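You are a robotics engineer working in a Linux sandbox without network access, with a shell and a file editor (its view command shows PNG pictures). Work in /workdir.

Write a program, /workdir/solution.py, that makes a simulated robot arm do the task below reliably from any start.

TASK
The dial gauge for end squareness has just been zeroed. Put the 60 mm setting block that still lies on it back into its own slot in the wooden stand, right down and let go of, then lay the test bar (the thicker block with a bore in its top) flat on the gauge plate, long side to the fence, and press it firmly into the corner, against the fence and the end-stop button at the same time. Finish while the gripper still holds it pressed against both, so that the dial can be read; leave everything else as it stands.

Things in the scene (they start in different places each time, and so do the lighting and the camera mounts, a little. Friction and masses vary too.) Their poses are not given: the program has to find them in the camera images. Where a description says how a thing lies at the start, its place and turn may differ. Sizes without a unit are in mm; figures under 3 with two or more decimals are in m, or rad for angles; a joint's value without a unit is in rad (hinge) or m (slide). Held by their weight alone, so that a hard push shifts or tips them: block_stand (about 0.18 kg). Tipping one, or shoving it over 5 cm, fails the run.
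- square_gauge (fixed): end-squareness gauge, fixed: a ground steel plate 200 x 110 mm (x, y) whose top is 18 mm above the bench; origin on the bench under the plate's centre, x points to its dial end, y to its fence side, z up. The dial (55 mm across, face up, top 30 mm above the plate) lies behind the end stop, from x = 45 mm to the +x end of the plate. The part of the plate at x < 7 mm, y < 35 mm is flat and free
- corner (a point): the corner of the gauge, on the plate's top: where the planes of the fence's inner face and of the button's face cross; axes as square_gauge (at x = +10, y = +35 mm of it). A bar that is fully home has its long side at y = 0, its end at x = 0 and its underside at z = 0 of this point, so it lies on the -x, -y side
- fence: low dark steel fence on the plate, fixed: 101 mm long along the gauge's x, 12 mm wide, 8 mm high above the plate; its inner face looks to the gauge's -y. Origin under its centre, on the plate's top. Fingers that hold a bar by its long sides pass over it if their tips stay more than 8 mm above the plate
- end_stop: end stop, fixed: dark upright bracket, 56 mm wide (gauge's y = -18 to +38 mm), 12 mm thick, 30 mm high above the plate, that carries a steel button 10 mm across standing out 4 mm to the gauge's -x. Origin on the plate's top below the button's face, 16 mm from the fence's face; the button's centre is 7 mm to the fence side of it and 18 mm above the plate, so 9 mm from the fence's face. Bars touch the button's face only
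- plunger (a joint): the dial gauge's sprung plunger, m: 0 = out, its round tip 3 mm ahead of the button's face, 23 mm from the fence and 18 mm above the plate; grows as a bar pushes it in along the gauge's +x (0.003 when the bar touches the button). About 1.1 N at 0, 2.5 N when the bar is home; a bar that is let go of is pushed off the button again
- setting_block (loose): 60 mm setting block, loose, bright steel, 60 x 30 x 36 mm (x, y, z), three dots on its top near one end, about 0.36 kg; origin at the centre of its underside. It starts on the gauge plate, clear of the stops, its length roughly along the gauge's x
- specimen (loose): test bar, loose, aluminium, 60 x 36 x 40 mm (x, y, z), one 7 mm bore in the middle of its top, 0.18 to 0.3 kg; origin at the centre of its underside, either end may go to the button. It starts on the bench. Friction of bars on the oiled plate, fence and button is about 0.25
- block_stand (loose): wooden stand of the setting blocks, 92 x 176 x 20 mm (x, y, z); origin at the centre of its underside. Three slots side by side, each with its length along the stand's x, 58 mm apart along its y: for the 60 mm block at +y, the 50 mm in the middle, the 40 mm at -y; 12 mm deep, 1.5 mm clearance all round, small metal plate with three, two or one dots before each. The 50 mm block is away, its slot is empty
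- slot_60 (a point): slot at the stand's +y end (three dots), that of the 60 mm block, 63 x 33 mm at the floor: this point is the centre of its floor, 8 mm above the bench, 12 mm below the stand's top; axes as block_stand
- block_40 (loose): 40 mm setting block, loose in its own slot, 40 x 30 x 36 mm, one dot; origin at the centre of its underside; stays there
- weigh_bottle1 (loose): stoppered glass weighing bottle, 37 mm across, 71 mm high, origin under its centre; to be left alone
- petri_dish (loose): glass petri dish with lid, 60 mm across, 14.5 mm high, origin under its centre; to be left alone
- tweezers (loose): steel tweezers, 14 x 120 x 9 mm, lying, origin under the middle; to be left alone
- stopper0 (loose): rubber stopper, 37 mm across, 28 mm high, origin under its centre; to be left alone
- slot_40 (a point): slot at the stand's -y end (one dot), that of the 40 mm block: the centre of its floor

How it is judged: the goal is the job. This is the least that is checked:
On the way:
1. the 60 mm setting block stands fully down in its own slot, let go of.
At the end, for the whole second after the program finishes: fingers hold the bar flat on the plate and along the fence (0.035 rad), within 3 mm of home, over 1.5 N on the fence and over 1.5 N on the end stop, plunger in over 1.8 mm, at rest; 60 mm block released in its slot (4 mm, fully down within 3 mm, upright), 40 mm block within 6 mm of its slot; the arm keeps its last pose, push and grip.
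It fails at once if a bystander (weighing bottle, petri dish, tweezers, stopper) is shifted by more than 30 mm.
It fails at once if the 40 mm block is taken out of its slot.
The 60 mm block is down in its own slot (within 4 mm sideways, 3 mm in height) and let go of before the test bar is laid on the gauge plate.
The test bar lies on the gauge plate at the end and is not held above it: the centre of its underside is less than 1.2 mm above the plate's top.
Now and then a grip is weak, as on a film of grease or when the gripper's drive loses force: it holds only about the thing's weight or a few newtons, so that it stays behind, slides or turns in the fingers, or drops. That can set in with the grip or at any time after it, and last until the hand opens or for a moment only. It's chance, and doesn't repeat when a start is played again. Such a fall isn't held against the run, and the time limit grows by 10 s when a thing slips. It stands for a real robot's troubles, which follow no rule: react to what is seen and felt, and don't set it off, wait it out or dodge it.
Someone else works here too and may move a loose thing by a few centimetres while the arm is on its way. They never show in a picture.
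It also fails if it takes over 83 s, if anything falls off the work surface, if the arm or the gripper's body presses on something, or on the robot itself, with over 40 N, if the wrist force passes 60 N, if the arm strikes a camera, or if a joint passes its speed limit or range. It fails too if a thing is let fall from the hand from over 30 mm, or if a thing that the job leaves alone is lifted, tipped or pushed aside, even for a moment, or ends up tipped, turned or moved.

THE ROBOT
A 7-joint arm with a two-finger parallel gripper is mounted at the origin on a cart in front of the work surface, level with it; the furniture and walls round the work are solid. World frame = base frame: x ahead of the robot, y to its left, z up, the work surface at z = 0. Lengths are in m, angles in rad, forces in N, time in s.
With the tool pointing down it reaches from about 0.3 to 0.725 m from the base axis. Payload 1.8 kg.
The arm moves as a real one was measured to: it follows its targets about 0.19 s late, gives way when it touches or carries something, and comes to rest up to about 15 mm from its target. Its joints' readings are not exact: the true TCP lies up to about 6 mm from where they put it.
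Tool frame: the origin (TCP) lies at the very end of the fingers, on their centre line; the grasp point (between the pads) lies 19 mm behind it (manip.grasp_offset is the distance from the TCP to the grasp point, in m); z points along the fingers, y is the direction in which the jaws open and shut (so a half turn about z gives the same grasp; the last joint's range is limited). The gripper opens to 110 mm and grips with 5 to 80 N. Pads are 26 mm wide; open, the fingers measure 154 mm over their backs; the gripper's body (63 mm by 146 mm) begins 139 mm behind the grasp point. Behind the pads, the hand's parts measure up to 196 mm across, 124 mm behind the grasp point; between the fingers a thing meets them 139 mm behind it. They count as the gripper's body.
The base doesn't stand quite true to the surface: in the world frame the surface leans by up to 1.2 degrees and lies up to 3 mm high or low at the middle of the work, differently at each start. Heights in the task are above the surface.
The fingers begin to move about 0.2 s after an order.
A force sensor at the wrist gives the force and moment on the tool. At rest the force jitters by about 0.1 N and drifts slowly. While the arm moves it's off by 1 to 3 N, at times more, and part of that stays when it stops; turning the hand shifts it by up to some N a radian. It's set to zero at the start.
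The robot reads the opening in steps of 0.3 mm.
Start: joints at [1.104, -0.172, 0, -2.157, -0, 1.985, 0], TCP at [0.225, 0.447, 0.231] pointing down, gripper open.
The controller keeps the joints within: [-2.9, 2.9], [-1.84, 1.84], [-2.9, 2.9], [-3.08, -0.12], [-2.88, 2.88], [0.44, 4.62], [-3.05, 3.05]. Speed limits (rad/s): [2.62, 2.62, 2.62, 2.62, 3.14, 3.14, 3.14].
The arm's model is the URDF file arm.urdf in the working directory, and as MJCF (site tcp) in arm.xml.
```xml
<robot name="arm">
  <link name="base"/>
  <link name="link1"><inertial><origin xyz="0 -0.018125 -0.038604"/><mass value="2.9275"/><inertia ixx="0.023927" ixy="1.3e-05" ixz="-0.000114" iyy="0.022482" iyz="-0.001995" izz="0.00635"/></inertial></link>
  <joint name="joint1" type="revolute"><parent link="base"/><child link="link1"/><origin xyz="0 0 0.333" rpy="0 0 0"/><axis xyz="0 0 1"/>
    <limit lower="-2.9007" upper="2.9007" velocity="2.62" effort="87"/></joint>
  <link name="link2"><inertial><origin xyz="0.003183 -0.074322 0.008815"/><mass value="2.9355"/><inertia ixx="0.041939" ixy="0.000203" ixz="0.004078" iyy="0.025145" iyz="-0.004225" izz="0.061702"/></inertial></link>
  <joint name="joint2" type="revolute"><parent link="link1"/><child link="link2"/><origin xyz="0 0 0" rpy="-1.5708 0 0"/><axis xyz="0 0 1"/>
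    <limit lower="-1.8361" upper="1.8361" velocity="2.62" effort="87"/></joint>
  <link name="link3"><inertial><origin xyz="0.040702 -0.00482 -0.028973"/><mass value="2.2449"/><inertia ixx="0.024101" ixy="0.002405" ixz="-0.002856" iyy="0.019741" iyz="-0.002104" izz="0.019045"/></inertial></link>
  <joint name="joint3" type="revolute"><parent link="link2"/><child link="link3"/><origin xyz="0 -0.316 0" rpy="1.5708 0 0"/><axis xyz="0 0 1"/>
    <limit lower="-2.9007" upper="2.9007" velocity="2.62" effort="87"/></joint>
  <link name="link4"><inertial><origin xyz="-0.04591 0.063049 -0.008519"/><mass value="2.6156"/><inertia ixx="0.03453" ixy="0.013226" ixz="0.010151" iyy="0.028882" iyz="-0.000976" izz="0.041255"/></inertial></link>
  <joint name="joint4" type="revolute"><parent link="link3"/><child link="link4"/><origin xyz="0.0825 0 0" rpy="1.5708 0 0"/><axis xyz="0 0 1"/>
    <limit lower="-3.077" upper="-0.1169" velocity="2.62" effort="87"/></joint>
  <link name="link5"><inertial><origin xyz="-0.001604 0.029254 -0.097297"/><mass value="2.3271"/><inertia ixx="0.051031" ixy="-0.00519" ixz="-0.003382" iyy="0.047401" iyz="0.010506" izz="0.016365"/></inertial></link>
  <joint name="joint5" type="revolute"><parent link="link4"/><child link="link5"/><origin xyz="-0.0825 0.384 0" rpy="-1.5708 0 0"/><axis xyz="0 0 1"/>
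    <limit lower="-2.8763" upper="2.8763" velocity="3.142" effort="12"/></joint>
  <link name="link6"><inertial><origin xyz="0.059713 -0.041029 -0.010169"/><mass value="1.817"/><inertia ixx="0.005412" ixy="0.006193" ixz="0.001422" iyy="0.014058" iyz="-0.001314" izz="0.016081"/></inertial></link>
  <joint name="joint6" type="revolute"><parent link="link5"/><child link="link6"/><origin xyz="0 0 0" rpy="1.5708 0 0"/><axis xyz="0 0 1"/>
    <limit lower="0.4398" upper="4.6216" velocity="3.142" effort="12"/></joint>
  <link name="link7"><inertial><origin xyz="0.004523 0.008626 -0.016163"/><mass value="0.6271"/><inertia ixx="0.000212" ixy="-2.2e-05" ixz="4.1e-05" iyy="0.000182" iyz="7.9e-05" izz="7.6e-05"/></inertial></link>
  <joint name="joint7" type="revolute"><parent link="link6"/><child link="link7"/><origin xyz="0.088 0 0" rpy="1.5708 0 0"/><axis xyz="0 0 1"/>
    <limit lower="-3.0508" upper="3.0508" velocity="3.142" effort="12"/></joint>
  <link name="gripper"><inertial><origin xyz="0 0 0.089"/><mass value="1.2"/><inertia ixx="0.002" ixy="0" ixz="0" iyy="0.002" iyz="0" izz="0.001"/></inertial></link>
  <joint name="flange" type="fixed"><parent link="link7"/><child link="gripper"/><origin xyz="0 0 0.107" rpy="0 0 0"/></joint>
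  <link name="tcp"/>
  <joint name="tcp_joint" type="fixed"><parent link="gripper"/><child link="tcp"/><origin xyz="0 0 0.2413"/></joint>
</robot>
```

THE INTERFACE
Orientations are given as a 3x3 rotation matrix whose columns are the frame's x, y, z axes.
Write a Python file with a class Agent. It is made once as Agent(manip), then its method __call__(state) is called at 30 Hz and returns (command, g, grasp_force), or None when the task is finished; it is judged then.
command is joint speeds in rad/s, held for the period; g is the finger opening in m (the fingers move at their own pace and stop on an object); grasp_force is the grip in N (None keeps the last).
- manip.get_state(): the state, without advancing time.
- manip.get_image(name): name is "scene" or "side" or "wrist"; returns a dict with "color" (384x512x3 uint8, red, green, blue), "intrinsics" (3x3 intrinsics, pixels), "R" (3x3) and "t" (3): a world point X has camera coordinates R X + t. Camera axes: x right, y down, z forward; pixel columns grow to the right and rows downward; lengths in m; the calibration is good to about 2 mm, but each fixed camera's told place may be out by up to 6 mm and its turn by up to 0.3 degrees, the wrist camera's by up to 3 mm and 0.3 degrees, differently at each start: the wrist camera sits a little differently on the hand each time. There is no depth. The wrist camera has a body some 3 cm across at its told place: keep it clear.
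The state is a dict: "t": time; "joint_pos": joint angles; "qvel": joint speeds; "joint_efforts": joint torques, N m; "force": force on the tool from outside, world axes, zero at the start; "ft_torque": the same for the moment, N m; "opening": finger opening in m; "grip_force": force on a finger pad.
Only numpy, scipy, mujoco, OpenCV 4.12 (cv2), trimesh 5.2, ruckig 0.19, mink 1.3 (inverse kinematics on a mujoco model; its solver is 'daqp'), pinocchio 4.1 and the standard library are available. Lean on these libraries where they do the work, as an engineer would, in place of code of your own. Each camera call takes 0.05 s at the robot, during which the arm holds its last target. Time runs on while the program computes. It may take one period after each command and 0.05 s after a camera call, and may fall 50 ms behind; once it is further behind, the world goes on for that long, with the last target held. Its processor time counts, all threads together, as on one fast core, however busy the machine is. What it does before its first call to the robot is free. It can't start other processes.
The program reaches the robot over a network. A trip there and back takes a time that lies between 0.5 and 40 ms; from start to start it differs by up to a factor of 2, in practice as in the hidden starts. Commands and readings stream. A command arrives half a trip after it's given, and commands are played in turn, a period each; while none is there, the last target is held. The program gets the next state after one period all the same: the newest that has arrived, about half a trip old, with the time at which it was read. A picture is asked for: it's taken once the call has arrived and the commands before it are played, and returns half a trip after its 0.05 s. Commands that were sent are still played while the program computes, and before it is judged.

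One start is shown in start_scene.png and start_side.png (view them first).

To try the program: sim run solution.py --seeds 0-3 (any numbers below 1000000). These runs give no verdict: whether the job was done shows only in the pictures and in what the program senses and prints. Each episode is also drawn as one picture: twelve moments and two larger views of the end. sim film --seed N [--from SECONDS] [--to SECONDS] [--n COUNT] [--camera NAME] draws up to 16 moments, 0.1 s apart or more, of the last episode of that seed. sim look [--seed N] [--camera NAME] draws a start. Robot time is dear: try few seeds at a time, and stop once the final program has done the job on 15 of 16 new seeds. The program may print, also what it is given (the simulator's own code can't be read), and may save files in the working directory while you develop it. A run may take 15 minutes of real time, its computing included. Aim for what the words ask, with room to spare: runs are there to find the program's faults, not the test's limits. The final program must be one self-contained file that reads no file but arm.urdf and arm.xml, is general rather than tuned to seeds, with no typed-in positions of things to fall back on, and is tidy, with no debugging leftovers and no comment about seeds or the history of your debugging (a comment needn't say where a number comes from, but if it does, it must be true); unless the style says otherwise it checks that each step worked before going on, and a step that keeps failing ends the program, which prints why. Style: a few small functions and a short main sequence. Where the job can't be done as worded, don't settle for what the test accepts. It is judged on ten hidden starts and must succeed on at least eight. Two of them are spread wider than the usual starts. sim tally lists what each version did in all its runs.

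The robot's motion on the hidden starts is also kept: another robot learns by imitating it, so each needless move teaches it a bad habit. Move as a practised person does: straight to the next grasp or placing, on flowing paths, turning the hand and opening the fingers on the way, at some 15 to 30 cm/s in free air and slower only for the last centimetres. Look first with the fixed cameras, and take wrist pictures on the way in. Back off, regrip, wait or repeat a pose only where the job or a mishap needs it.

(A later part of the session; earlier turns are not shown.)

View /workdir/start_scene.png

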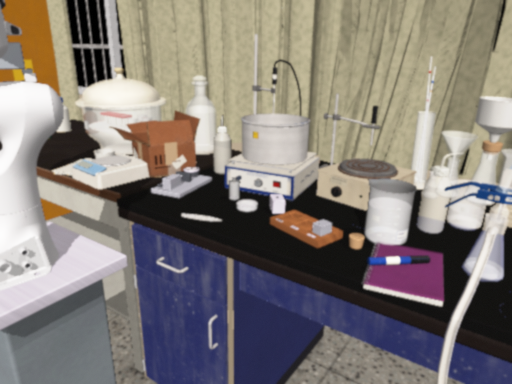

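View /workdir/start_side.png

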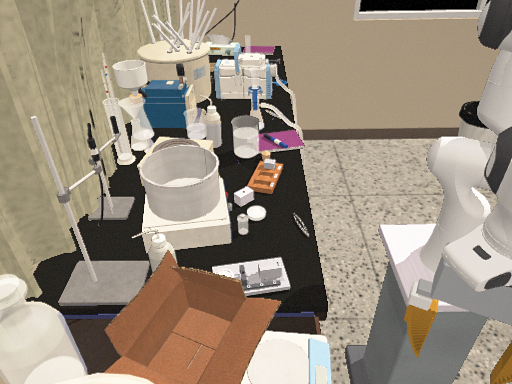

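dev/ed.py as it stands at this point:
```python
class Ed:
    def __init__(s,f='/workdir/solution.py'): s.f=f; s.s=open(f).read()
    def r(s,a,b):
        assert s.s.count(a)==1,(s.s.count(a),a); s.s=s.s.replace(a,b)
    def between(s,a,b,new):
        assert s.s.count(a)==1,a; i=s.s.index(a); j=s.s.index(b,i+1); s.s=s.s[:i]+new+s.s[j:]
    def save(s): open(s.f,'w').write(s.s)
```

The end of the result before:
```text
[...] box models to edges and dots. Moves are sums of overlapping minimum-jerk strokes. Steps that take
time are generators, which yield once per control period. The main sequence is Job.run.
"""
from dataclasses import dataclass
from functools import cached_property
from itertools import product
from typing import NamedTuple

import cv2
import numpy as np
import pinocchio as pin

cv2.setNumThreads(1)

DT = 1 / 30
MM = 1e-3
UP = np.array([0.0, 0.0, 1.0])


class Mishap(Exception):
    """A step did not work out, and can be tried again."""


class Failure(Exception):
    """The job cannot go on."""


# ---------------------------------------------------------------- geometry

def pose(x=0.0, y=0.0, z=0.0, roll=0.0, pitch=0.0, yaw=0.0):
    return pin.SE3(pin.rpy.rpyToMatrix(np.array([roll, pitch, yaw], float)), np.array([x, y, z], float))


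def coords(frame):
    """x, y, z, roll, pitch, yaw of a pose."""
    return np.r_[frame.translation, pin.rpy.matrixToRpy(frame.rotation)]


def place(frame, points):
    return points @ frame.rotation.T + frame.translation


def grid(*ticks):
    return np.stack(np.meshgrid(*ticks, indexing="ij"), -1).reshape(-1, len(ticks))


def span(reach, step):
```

```bash
cd /workdir && python3 - <<'E'
import sys; sys.path.insert(0,'dev')
from ed import Ed
e=Ed()
e.r("SEATED = SLOT * pose(-0.5 * MM, -0.3 * MM, -1.5 * MM)   # where the camera sees a block midway between its walls","SEATED = SLOT * pose(-0.3 * MM, 0.1 * MM, -1.5 * MM)    # the block in it, allowing for the bias of the pictures")
e.save()
E
awk 'length>120' solution.py; md5sum solution.py; sim run solution.py --seeds 216-223 | grep -v drawn
```

```text
968c413d73cec819f08f4e9e24153ed9  solution.py
seed 216: ran (16.77 s, 0.59 s of it while the program computed)
  peaks (forces smoothed over 0.04 s; joint_speed as a share of its limit): {'wrist_N': 15.34, 'joint_speed': 0.53}; upsets: ['specimen was moved 17 mm at 2.8 s']
  printed:
    Done: the setting block is in its slot and the test bar is pressed home.
seed 217: ran (17.02 s, 0.62 s of it while the program computed)
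  peaks (forces smoothed over 0.04 s; joint_speed as a share of its limit): {'wrist_N': 15.9, 'joint_speed': 0.28}
  printed:
    Done: the setting block is in its slot and the test bar is pressed home.
seed 218: ran (17.25 s, 0.49 s of it while the program computed)
  peaks (forces smoothed over 0.04 s; joint_speed as a share of its limit): {'wrist_N': 16.31, 'joint_speed': 0.33}; upsets: ['specimen was moved 30 mm at 5.1 s']
  printed:
    Done: the setting block is in its slot and the test bar is pressed home.
seed 219: ran (19.5 s, 0.51 s of it while the program computed)
  peaks (forces smoothed over 0.04 s; joint_speed as a share of its limit): {'wrist_N': 15.89, 'joint_speed': 0.54}; upsets: ['specimen was moved 19 mm at 3.0 s']
  printed:
    Done: the setting block is in its slot and the test bar is pressed home.
seed 220: ran (21.22 s, 0.48 s of it while the program computed)
  peaks (forces smoothed over 0.04 s; joint_speed as a share of its limit): {'wrist_N': 16.12, 'joint_speed': 0.51}
  printed:
    6.3 s: the setting block slipped out of the fingers
    Done: the setting block is in its slot and the test bar is pressed home.
seed 221: ran (17.28 s, 0.56 s of it while the program computed)
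  peaks (forces smoothed over 0.04 s; joint_speed as a share of its limit): {'wrist_N': 15.89, 'joint_speed': 0.32}; upsets: ['specimen was moved 17 mm at 2.9 s']
  printed:
    Done: the setting block is in its slot and the test bar is pressed home.
seed 222: ran (18.81 s, 0.47 s of it while the program computed)
  peaks (forces smoothed over 0.04 s; joint_speed as a share of its limit): {'wrist_N': 15.82, 'joint_speed': 0.43}; upsets: ['specimen was moved 31 mm at 3.3 s']
  printed:
    Done: the setting block is in its slot and the test bar is pressed home.
seed 223: ran (22.1 s, 0.48 s of it while the program computed)
  peaks (forces smoothed over 0.04 s; joint_speed as a share of its limit): {'wrist_N': 15.91, 'joint_speed': 0.46}; upsets: ['specimen was moved 23 mm at 3.3 s']
  printed:
    16.3 s: the test bar may sit askew in the fingers
    Done: the setting block is in its slot and the test bar is pressed home.
8 run
```

```bash
cd /workdir && sim run solution.py --seeds 224-231 | grep -v drawn; sim film --seed 223 --from 12 --to 22 --n 16 --camera wrist; sim film --seed 220 --from 5 --to 12.5 --n 16 --camera wrist; sim tally | tail -8; ls pics/film_*_2[123]?.png | tail -30
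```

```text
seed 224: ran (18.34 s, 0.5 s of it while the program computed)
  peaks (forces smoothed over 0.04 s; joint_speed as a share of its limit): {'wrist_N': 15.32, 'joint_speed': 0.51}
  printed:
    Done: the setting block is in its slot and the test bar is pressed home.
seed 225: ran (19.06 s, 0.52 s of it while the program computed)
  peaks (forces smoothed over 0.04 s; joint_speed as a share of its limit): {'wrist_N': 16.15, 'joint_speed': 0.56}; upsets: ['specimen was moved 20 mm at 5.1 s']
  printed:
    Done: the setting block is in its slot and the test bar is pressed home.
seed 226: ran (17.2 s, 0.49 s of it while the program computed)
  peaks (forces smoothed over 0.04 s; joint_speed as a share of its limit): {'wrist_N': 15.68, 'joint_speed': 0.28}; upsets: ['specimen was moved 32 mm at 3.1 s']
  printed:
    Done: the setting block is in its slot and the test bar is pressed home.
seed 227: ran (18.53 s, 0.55 s of it while the program computed)
  peaks (forces smoothed over 0.04 s; joint_speed as a share of its limit): {'wrist_N': 15.53, 'joint_speed': 0.42}; upsets: ['specimen was moved 24 mm at 3.5 s']
  printed:
    Done: the setting block is in its slot and the test bar is pressed home.
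seed 228: ran (16.93 s, 0.58 s of it while the program computed)
  peaks (forces smoothed over 0.04 s; joint_speed as a share of its limit): {'wrist_N': 16.34, 'joint_speed': 0.32}
  printed:
    Done: the setting block is in its slot and the test bar is pressed home.
seed 229: ran (17.12 s, 0.49 s of it while the program computed)
  peaks (forces smoothed over 0.04 s; joint_speed as a share of its limit): {'wrist_N': 15.85, 'joint_speed': 0.5}
  printed:
    Done: the setting block is in its slot and the test bar is pressed home.
seed 230: ran (20.04 s, 0.55 s of it while the program computed)
  peaks (forces smoothed over 0.04 s; joint_speed as a share of its limit): {'wrist_N': 15.73, 'joint_speed': 0.44}
  printed:
    Done: the setting block is in its slot and the test bar is pressed home.
seed 231: ran (19.53 s, 0.57 s of it while the program computed)
  peaks (forces smoothed over 0.04 s; joint_speed as a share of its limit): {'wrist_N': 15.57, 'joint_speed': 0.43}; upsets: ['specimen was moved 26 mm at 2.8 s']
  printed:
    Done: the setting block is in its slot and the test bar is pressed home.
8 run
picture: /workdir/pics/part_5_223.png
picture: /workdir/pics/part_6_220.png
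version 21, solution.py: 8 runs, on seeds 200-207; peak wrist force 16 N, highest fall 0 mm, largest shift of a thing to be left alone 0 mm
version 22, dev/logged.py: 1 runs, on seeds 206; peak wrist force 16 N, highest fall 0 mm, largest shift of a thing to be left alone 0 mm
version 23, dev/logged.py: 3 runs, on seeds 206,211-212; peak wrist force 35 N, highest fall 0 mm, largest shift of a thing to be left alone 0 mm
version 24, dev/inj_201.py: 1 runs, on seeds 201; peak wrist force 16 N, highest fall 0 mm, largest shift of a thing to be left alone 0 mm
version 25, solution.py: 8 runs, on seeds 208-215; peak wrist force 35 N, highest fall 0 mm, largest shift of a thing to be left alone 0 mm
version 26, dev/logged.py: 1 runs, on seeds 211; peak wrist force 16 N, highest fall 0 mm, largest shift of a thing to be left alone 0 mm
version 27, dev/logged.py: 2 runs, on seeds 101,124; peak wrist force 16 N, highest fall 0 mm, largest shift of a thing to be left alone 0 mm
version 28, solution.py as it stands: 16 runs, on seeds 216-231; peak wrist force 16 N, highest fall 0 mm, largest shift of a thing to be left alone 0 mm
pics/film_102_210.png
pics/film_102_211.png
pics/film_102_212.png
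pics/film_102_213.png
pics/film_102_214.png
pics/film_102_215.png
pics/film_104_211.png
pics/film_104_212.png
pics/film_105_211.png
pics/film_115_216.png
pics/film_115_217.png
pics/film_115_218.png
pics/film_115_219.png
pics/film_115_220.png
pics/film_115_221.png
pics/film_115_222.png
pics/film_115_223.png
pics/film_123_224.png
pics/film_123_225.png
pics/film_123_226.png
pics/film_123_227.png
pics/film_123_228.png
pics/film_123_229.png
pics/film_123_230.png
pics/film_123_231.png
```

```bash
cd /workdir && python3 - <<'E'
import cv2,numpy as np
ims=[cv2.imread('pics/film_%d_%d.png'%(115 if s<224 else 123,s)) for s in range(216,232)]
def sheet(c,n): return np.vstack([np.hstack(c[i:i+n]) for i in range(0,len(c),n)])
def lab(i,s): i=i.copy(); cv2.putText(i,str(s),(4,18),0,.6,(0,255,255),2); return i
cv2.imwrite('pics/end_wrist.png',sheet([lab(i[675:1075,140:390],216+k) for k,i in enumerate(ims)],8))
cv2.imwrite('pics/end_side.png',sheet([lab(cv2.resize(i[830:1050,820:1000],None,fx=1.39*2,fy=1.39*2,interpolation=cv2.INTER_CUBIC)[60:560],216+k) for k,i in enumerate(ims)],4))
E
```

View /workdir/pics/end_wrist.png

View /workdir/pics/end_side.png

View /workdir/pics/part_5_223.png

View /workdir/pics/part_6_220.png

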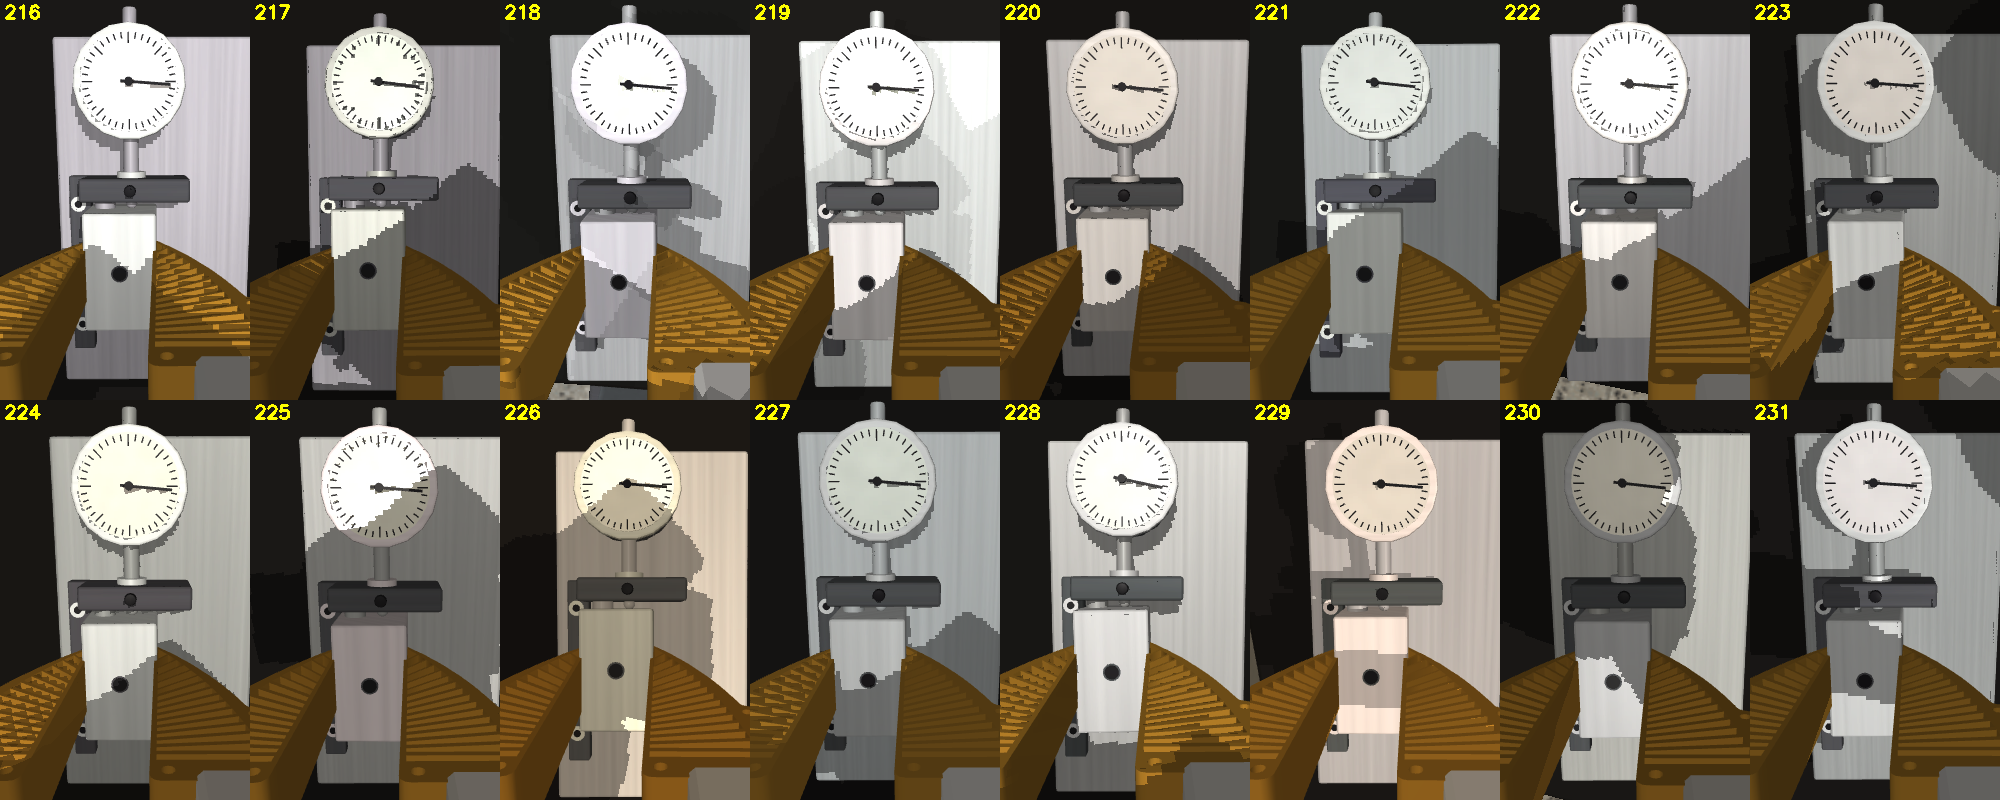

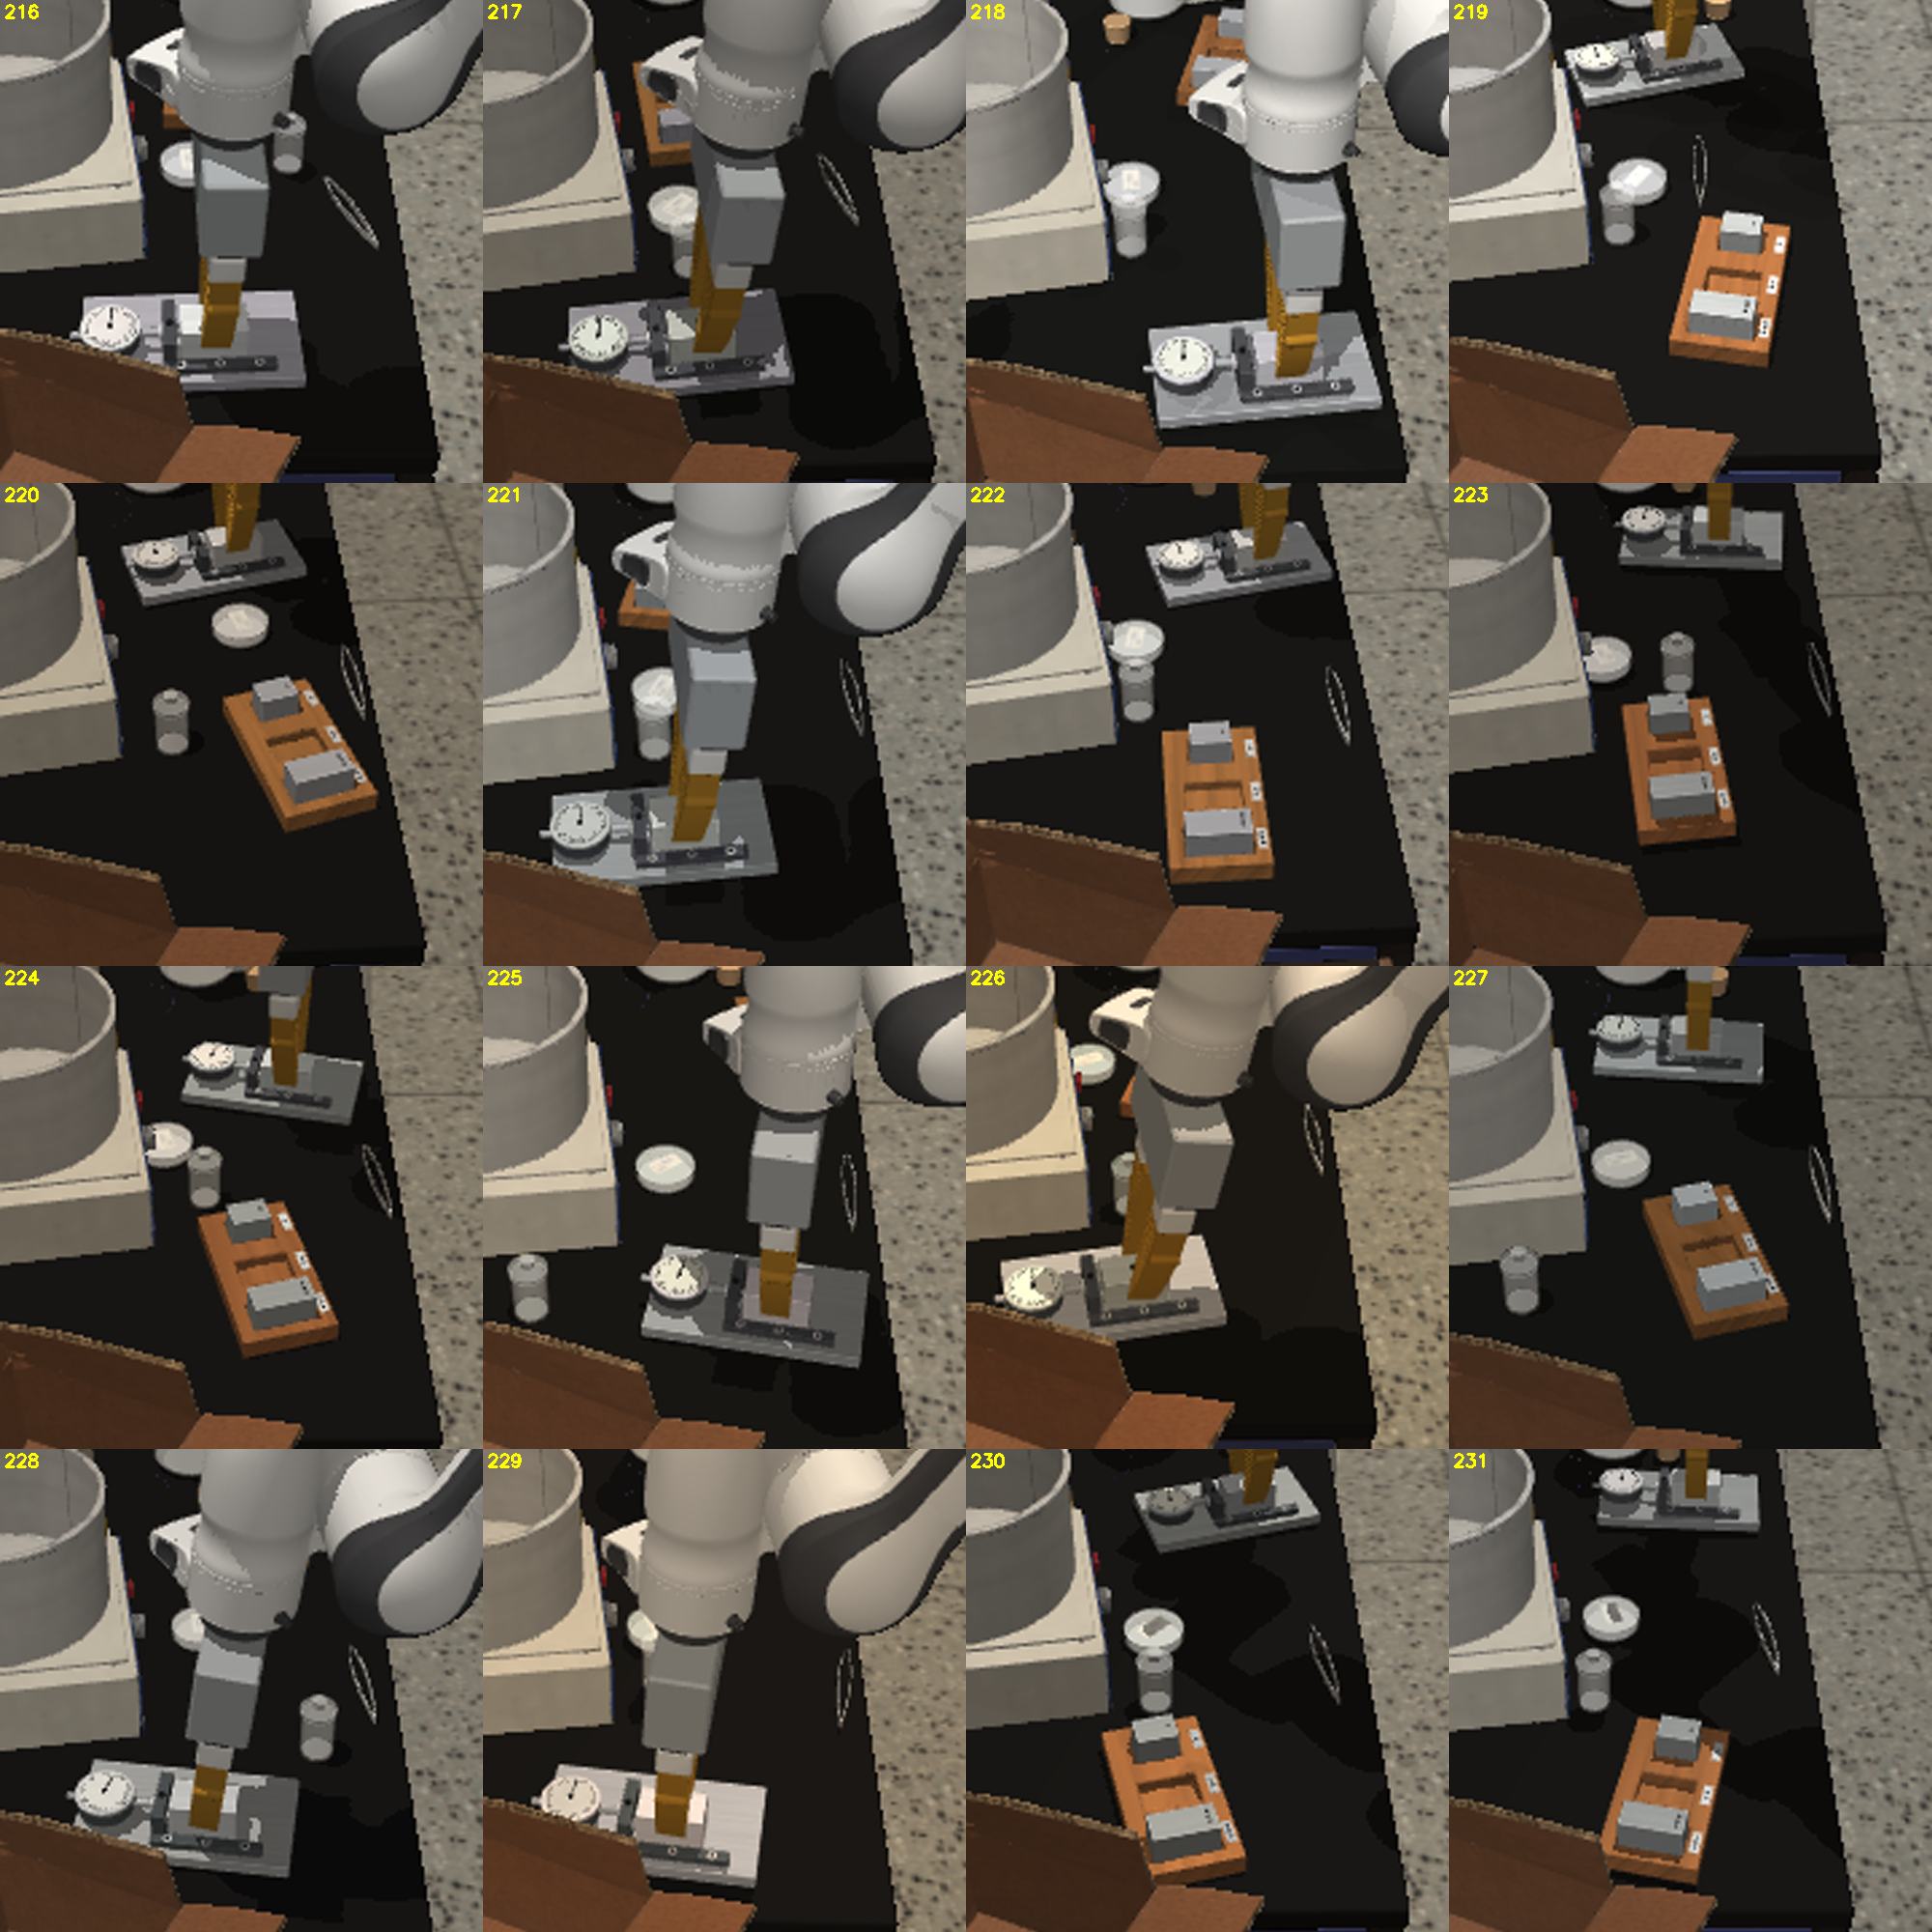

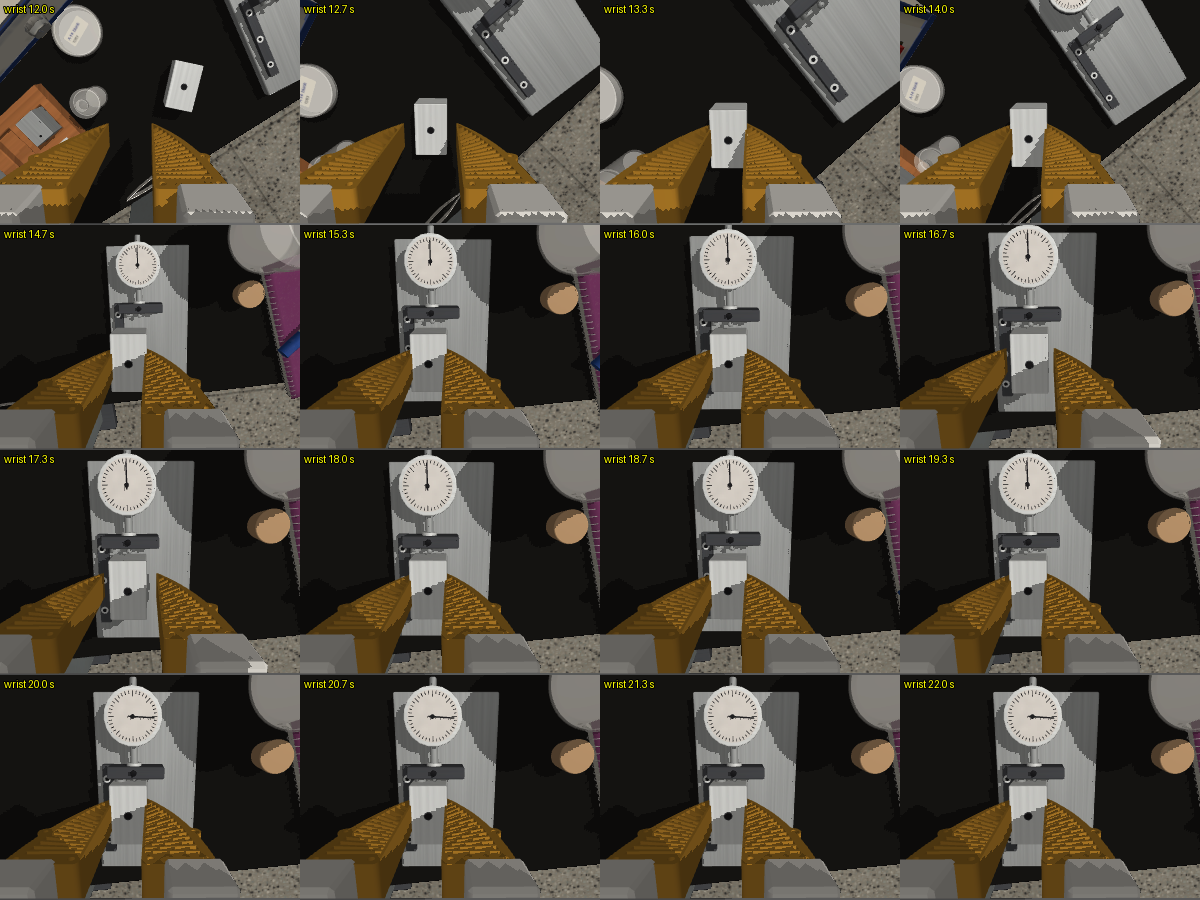

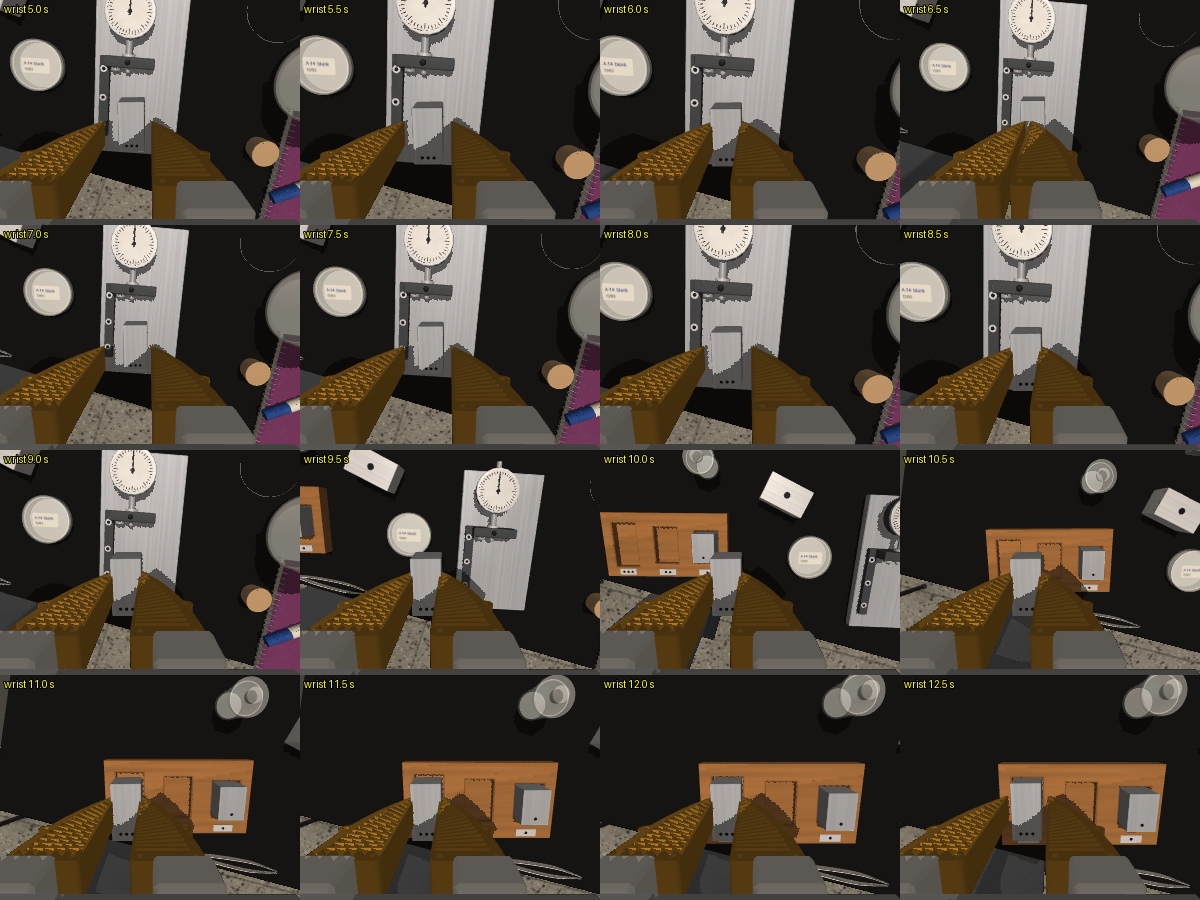

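```bash
cd /workdir && A=$(sim film --seed 223 --from 13.3 --to 14.5 --n 4 --camera wrist | cut -d' ' -f2); B=$(sim film --seed 223 --from 15.5 --to 18.5 --n 4 --camera wrist | cut -d' ' -f2); python3 - $A $B <<'E'
import cv2,sys,numpy as np
o=[]
for f in sys.argv[1:]:
    im=cv2.imread(f); print(im.shape); row=[]
    for r,c in ((0,0),(0,1),(1,0),(1,1)):
        t=im[r*450:(r+1)*450,c*600:(c+1)*600]; z=cv2.resize(t[195:345,205:305],None,fx=4.8,fy=4.8,interpolation=cv2.INTER_CUBIC); z[:18,:110]=t[:18,:110]
        for x in (72,424): cv2.line(z,(x,0),(x,719),(0,0,255),1)
        for y in (110,672): cv2.line(z,(0,y),(479,y),(0,0,255),1)
        row.append(z)
    o.append(np.hstack(row))
cv2.imwrite('pics/t.png',np.vstack(o))
E
md5sum solution.py; python3 -m pyflakes solution.py 2>/dev/null; grep -n -i "seed\|debug\|print" solution.py; wc -l solution.py; sim tally | head -4
```

View /workdir/pics/t.png

```text
(900, 1200, 3)
(900, 1200, 3)
968c413d73cec819f08f4e9e24153ed9  solution.py
601:                print(f"{self.arm.now:.1f} s: {mishap}")
615:            print(f"{self.arm.now:.1f} s: the setting block missed its slot")
803:            print("Done: the setting block is in its slot and the test bar is pressed home.")
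805:            print(f"Stopped: {failure}.")
806 solution.py
versions 1-16: 78 runs
version 17, dev/inj_124.py: 1 runs, on seeds 124; peak wrist force 16 N, highest fall 0 mm, largest shift of a thing to be left alone 0 mm
version 18, dev/logged.py: 2 runs, on seeds 122,125; peak wrist force 16 N, highest fall 0 mm, largest shift of a thing to be left alone 0 mm
version 19, dev/inj_124.py: 1 runs, on seeds 124; peak wrist force 12 N, highest fall 4 mm, largest shift of a thing to be left alone 5 mm
```

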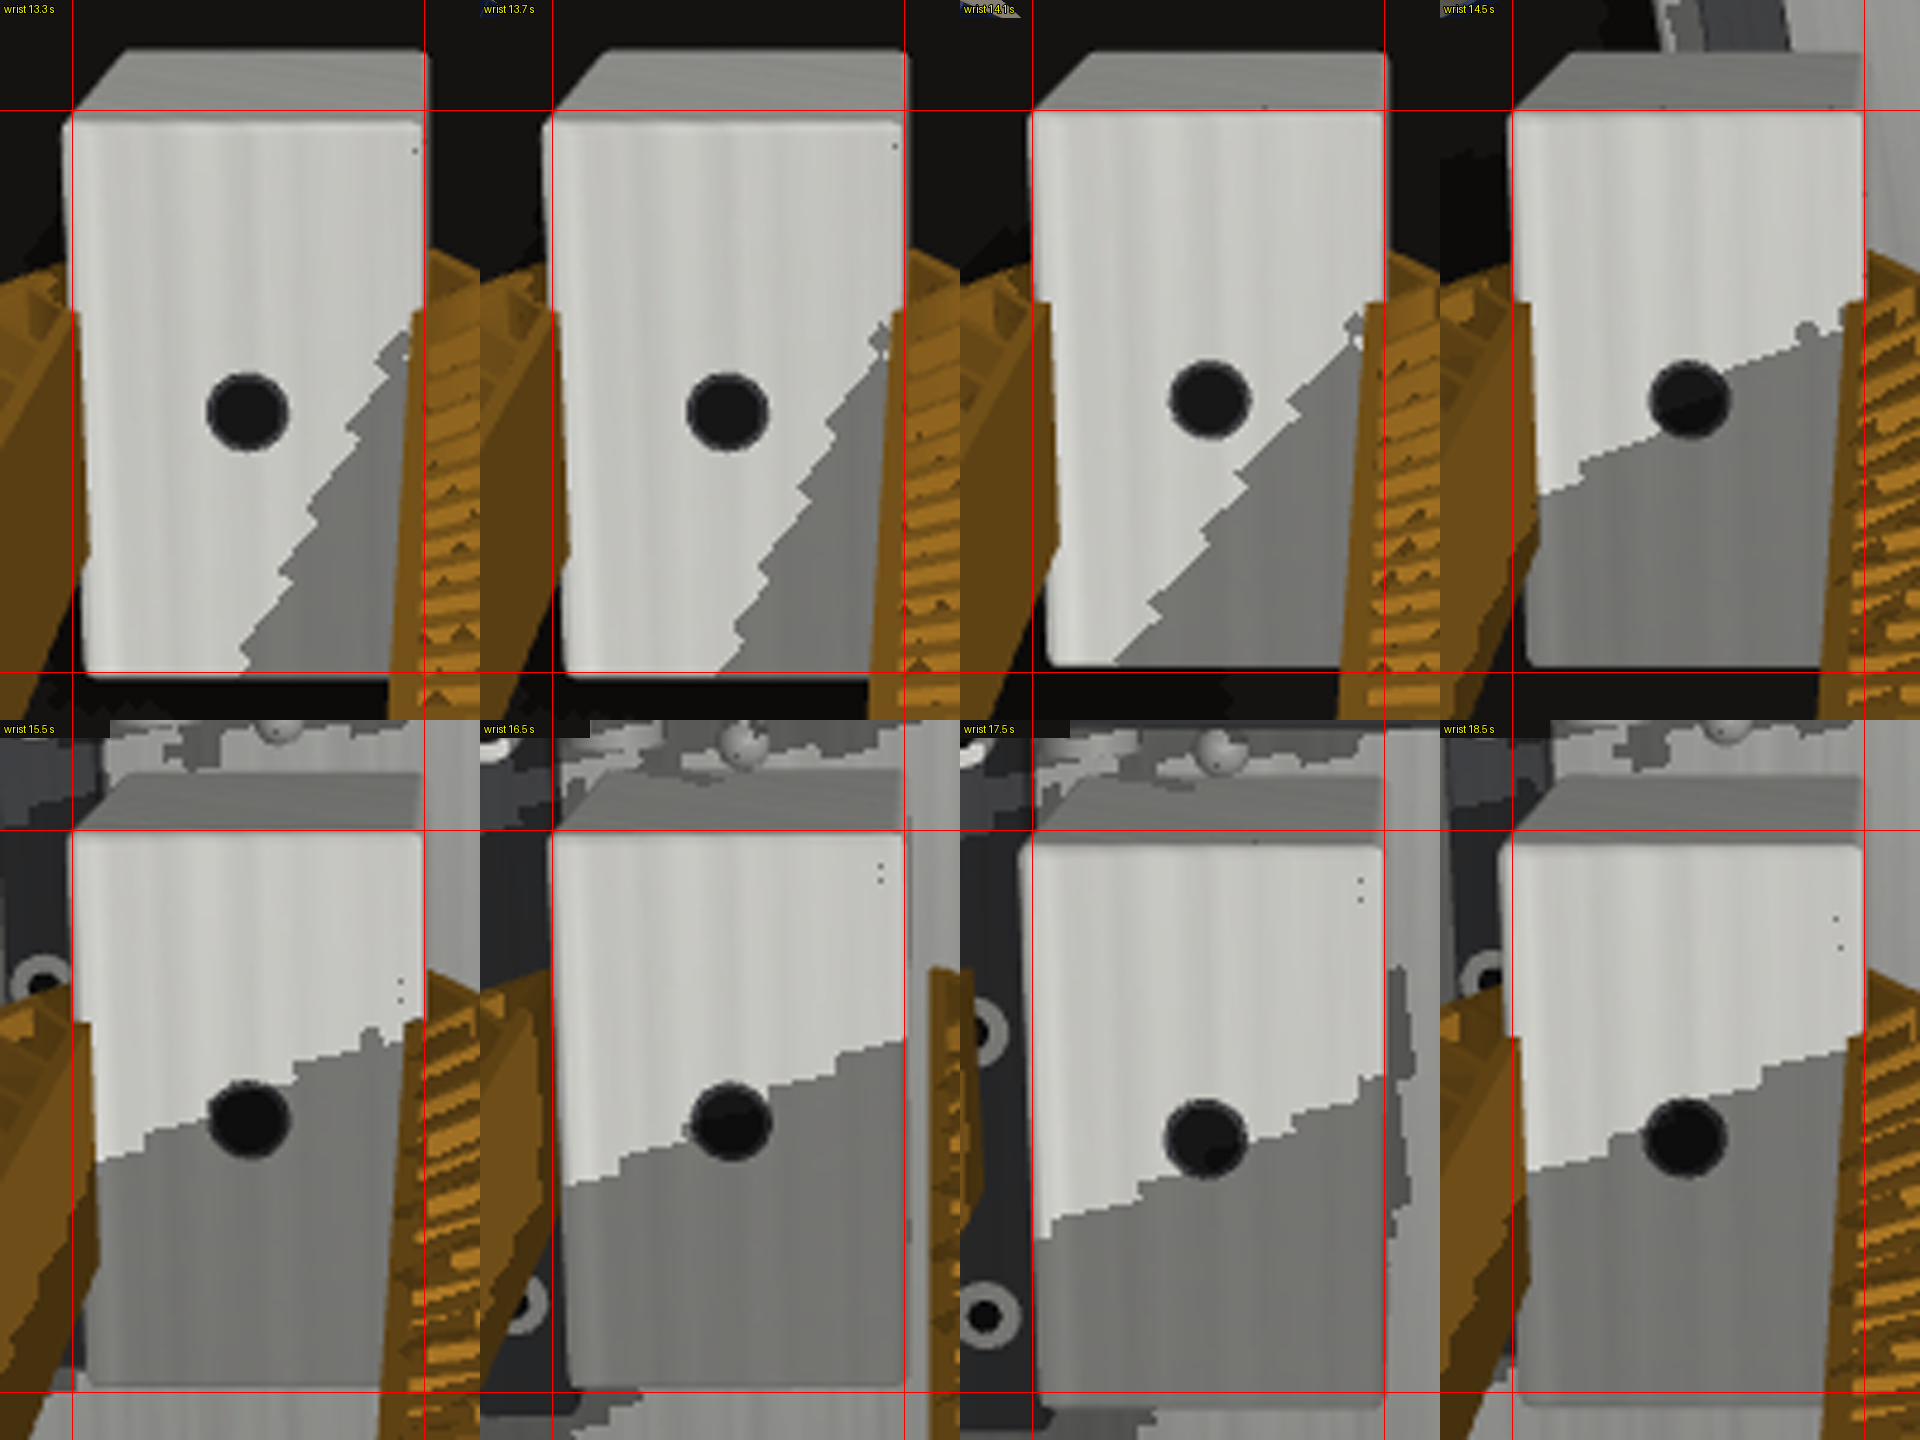

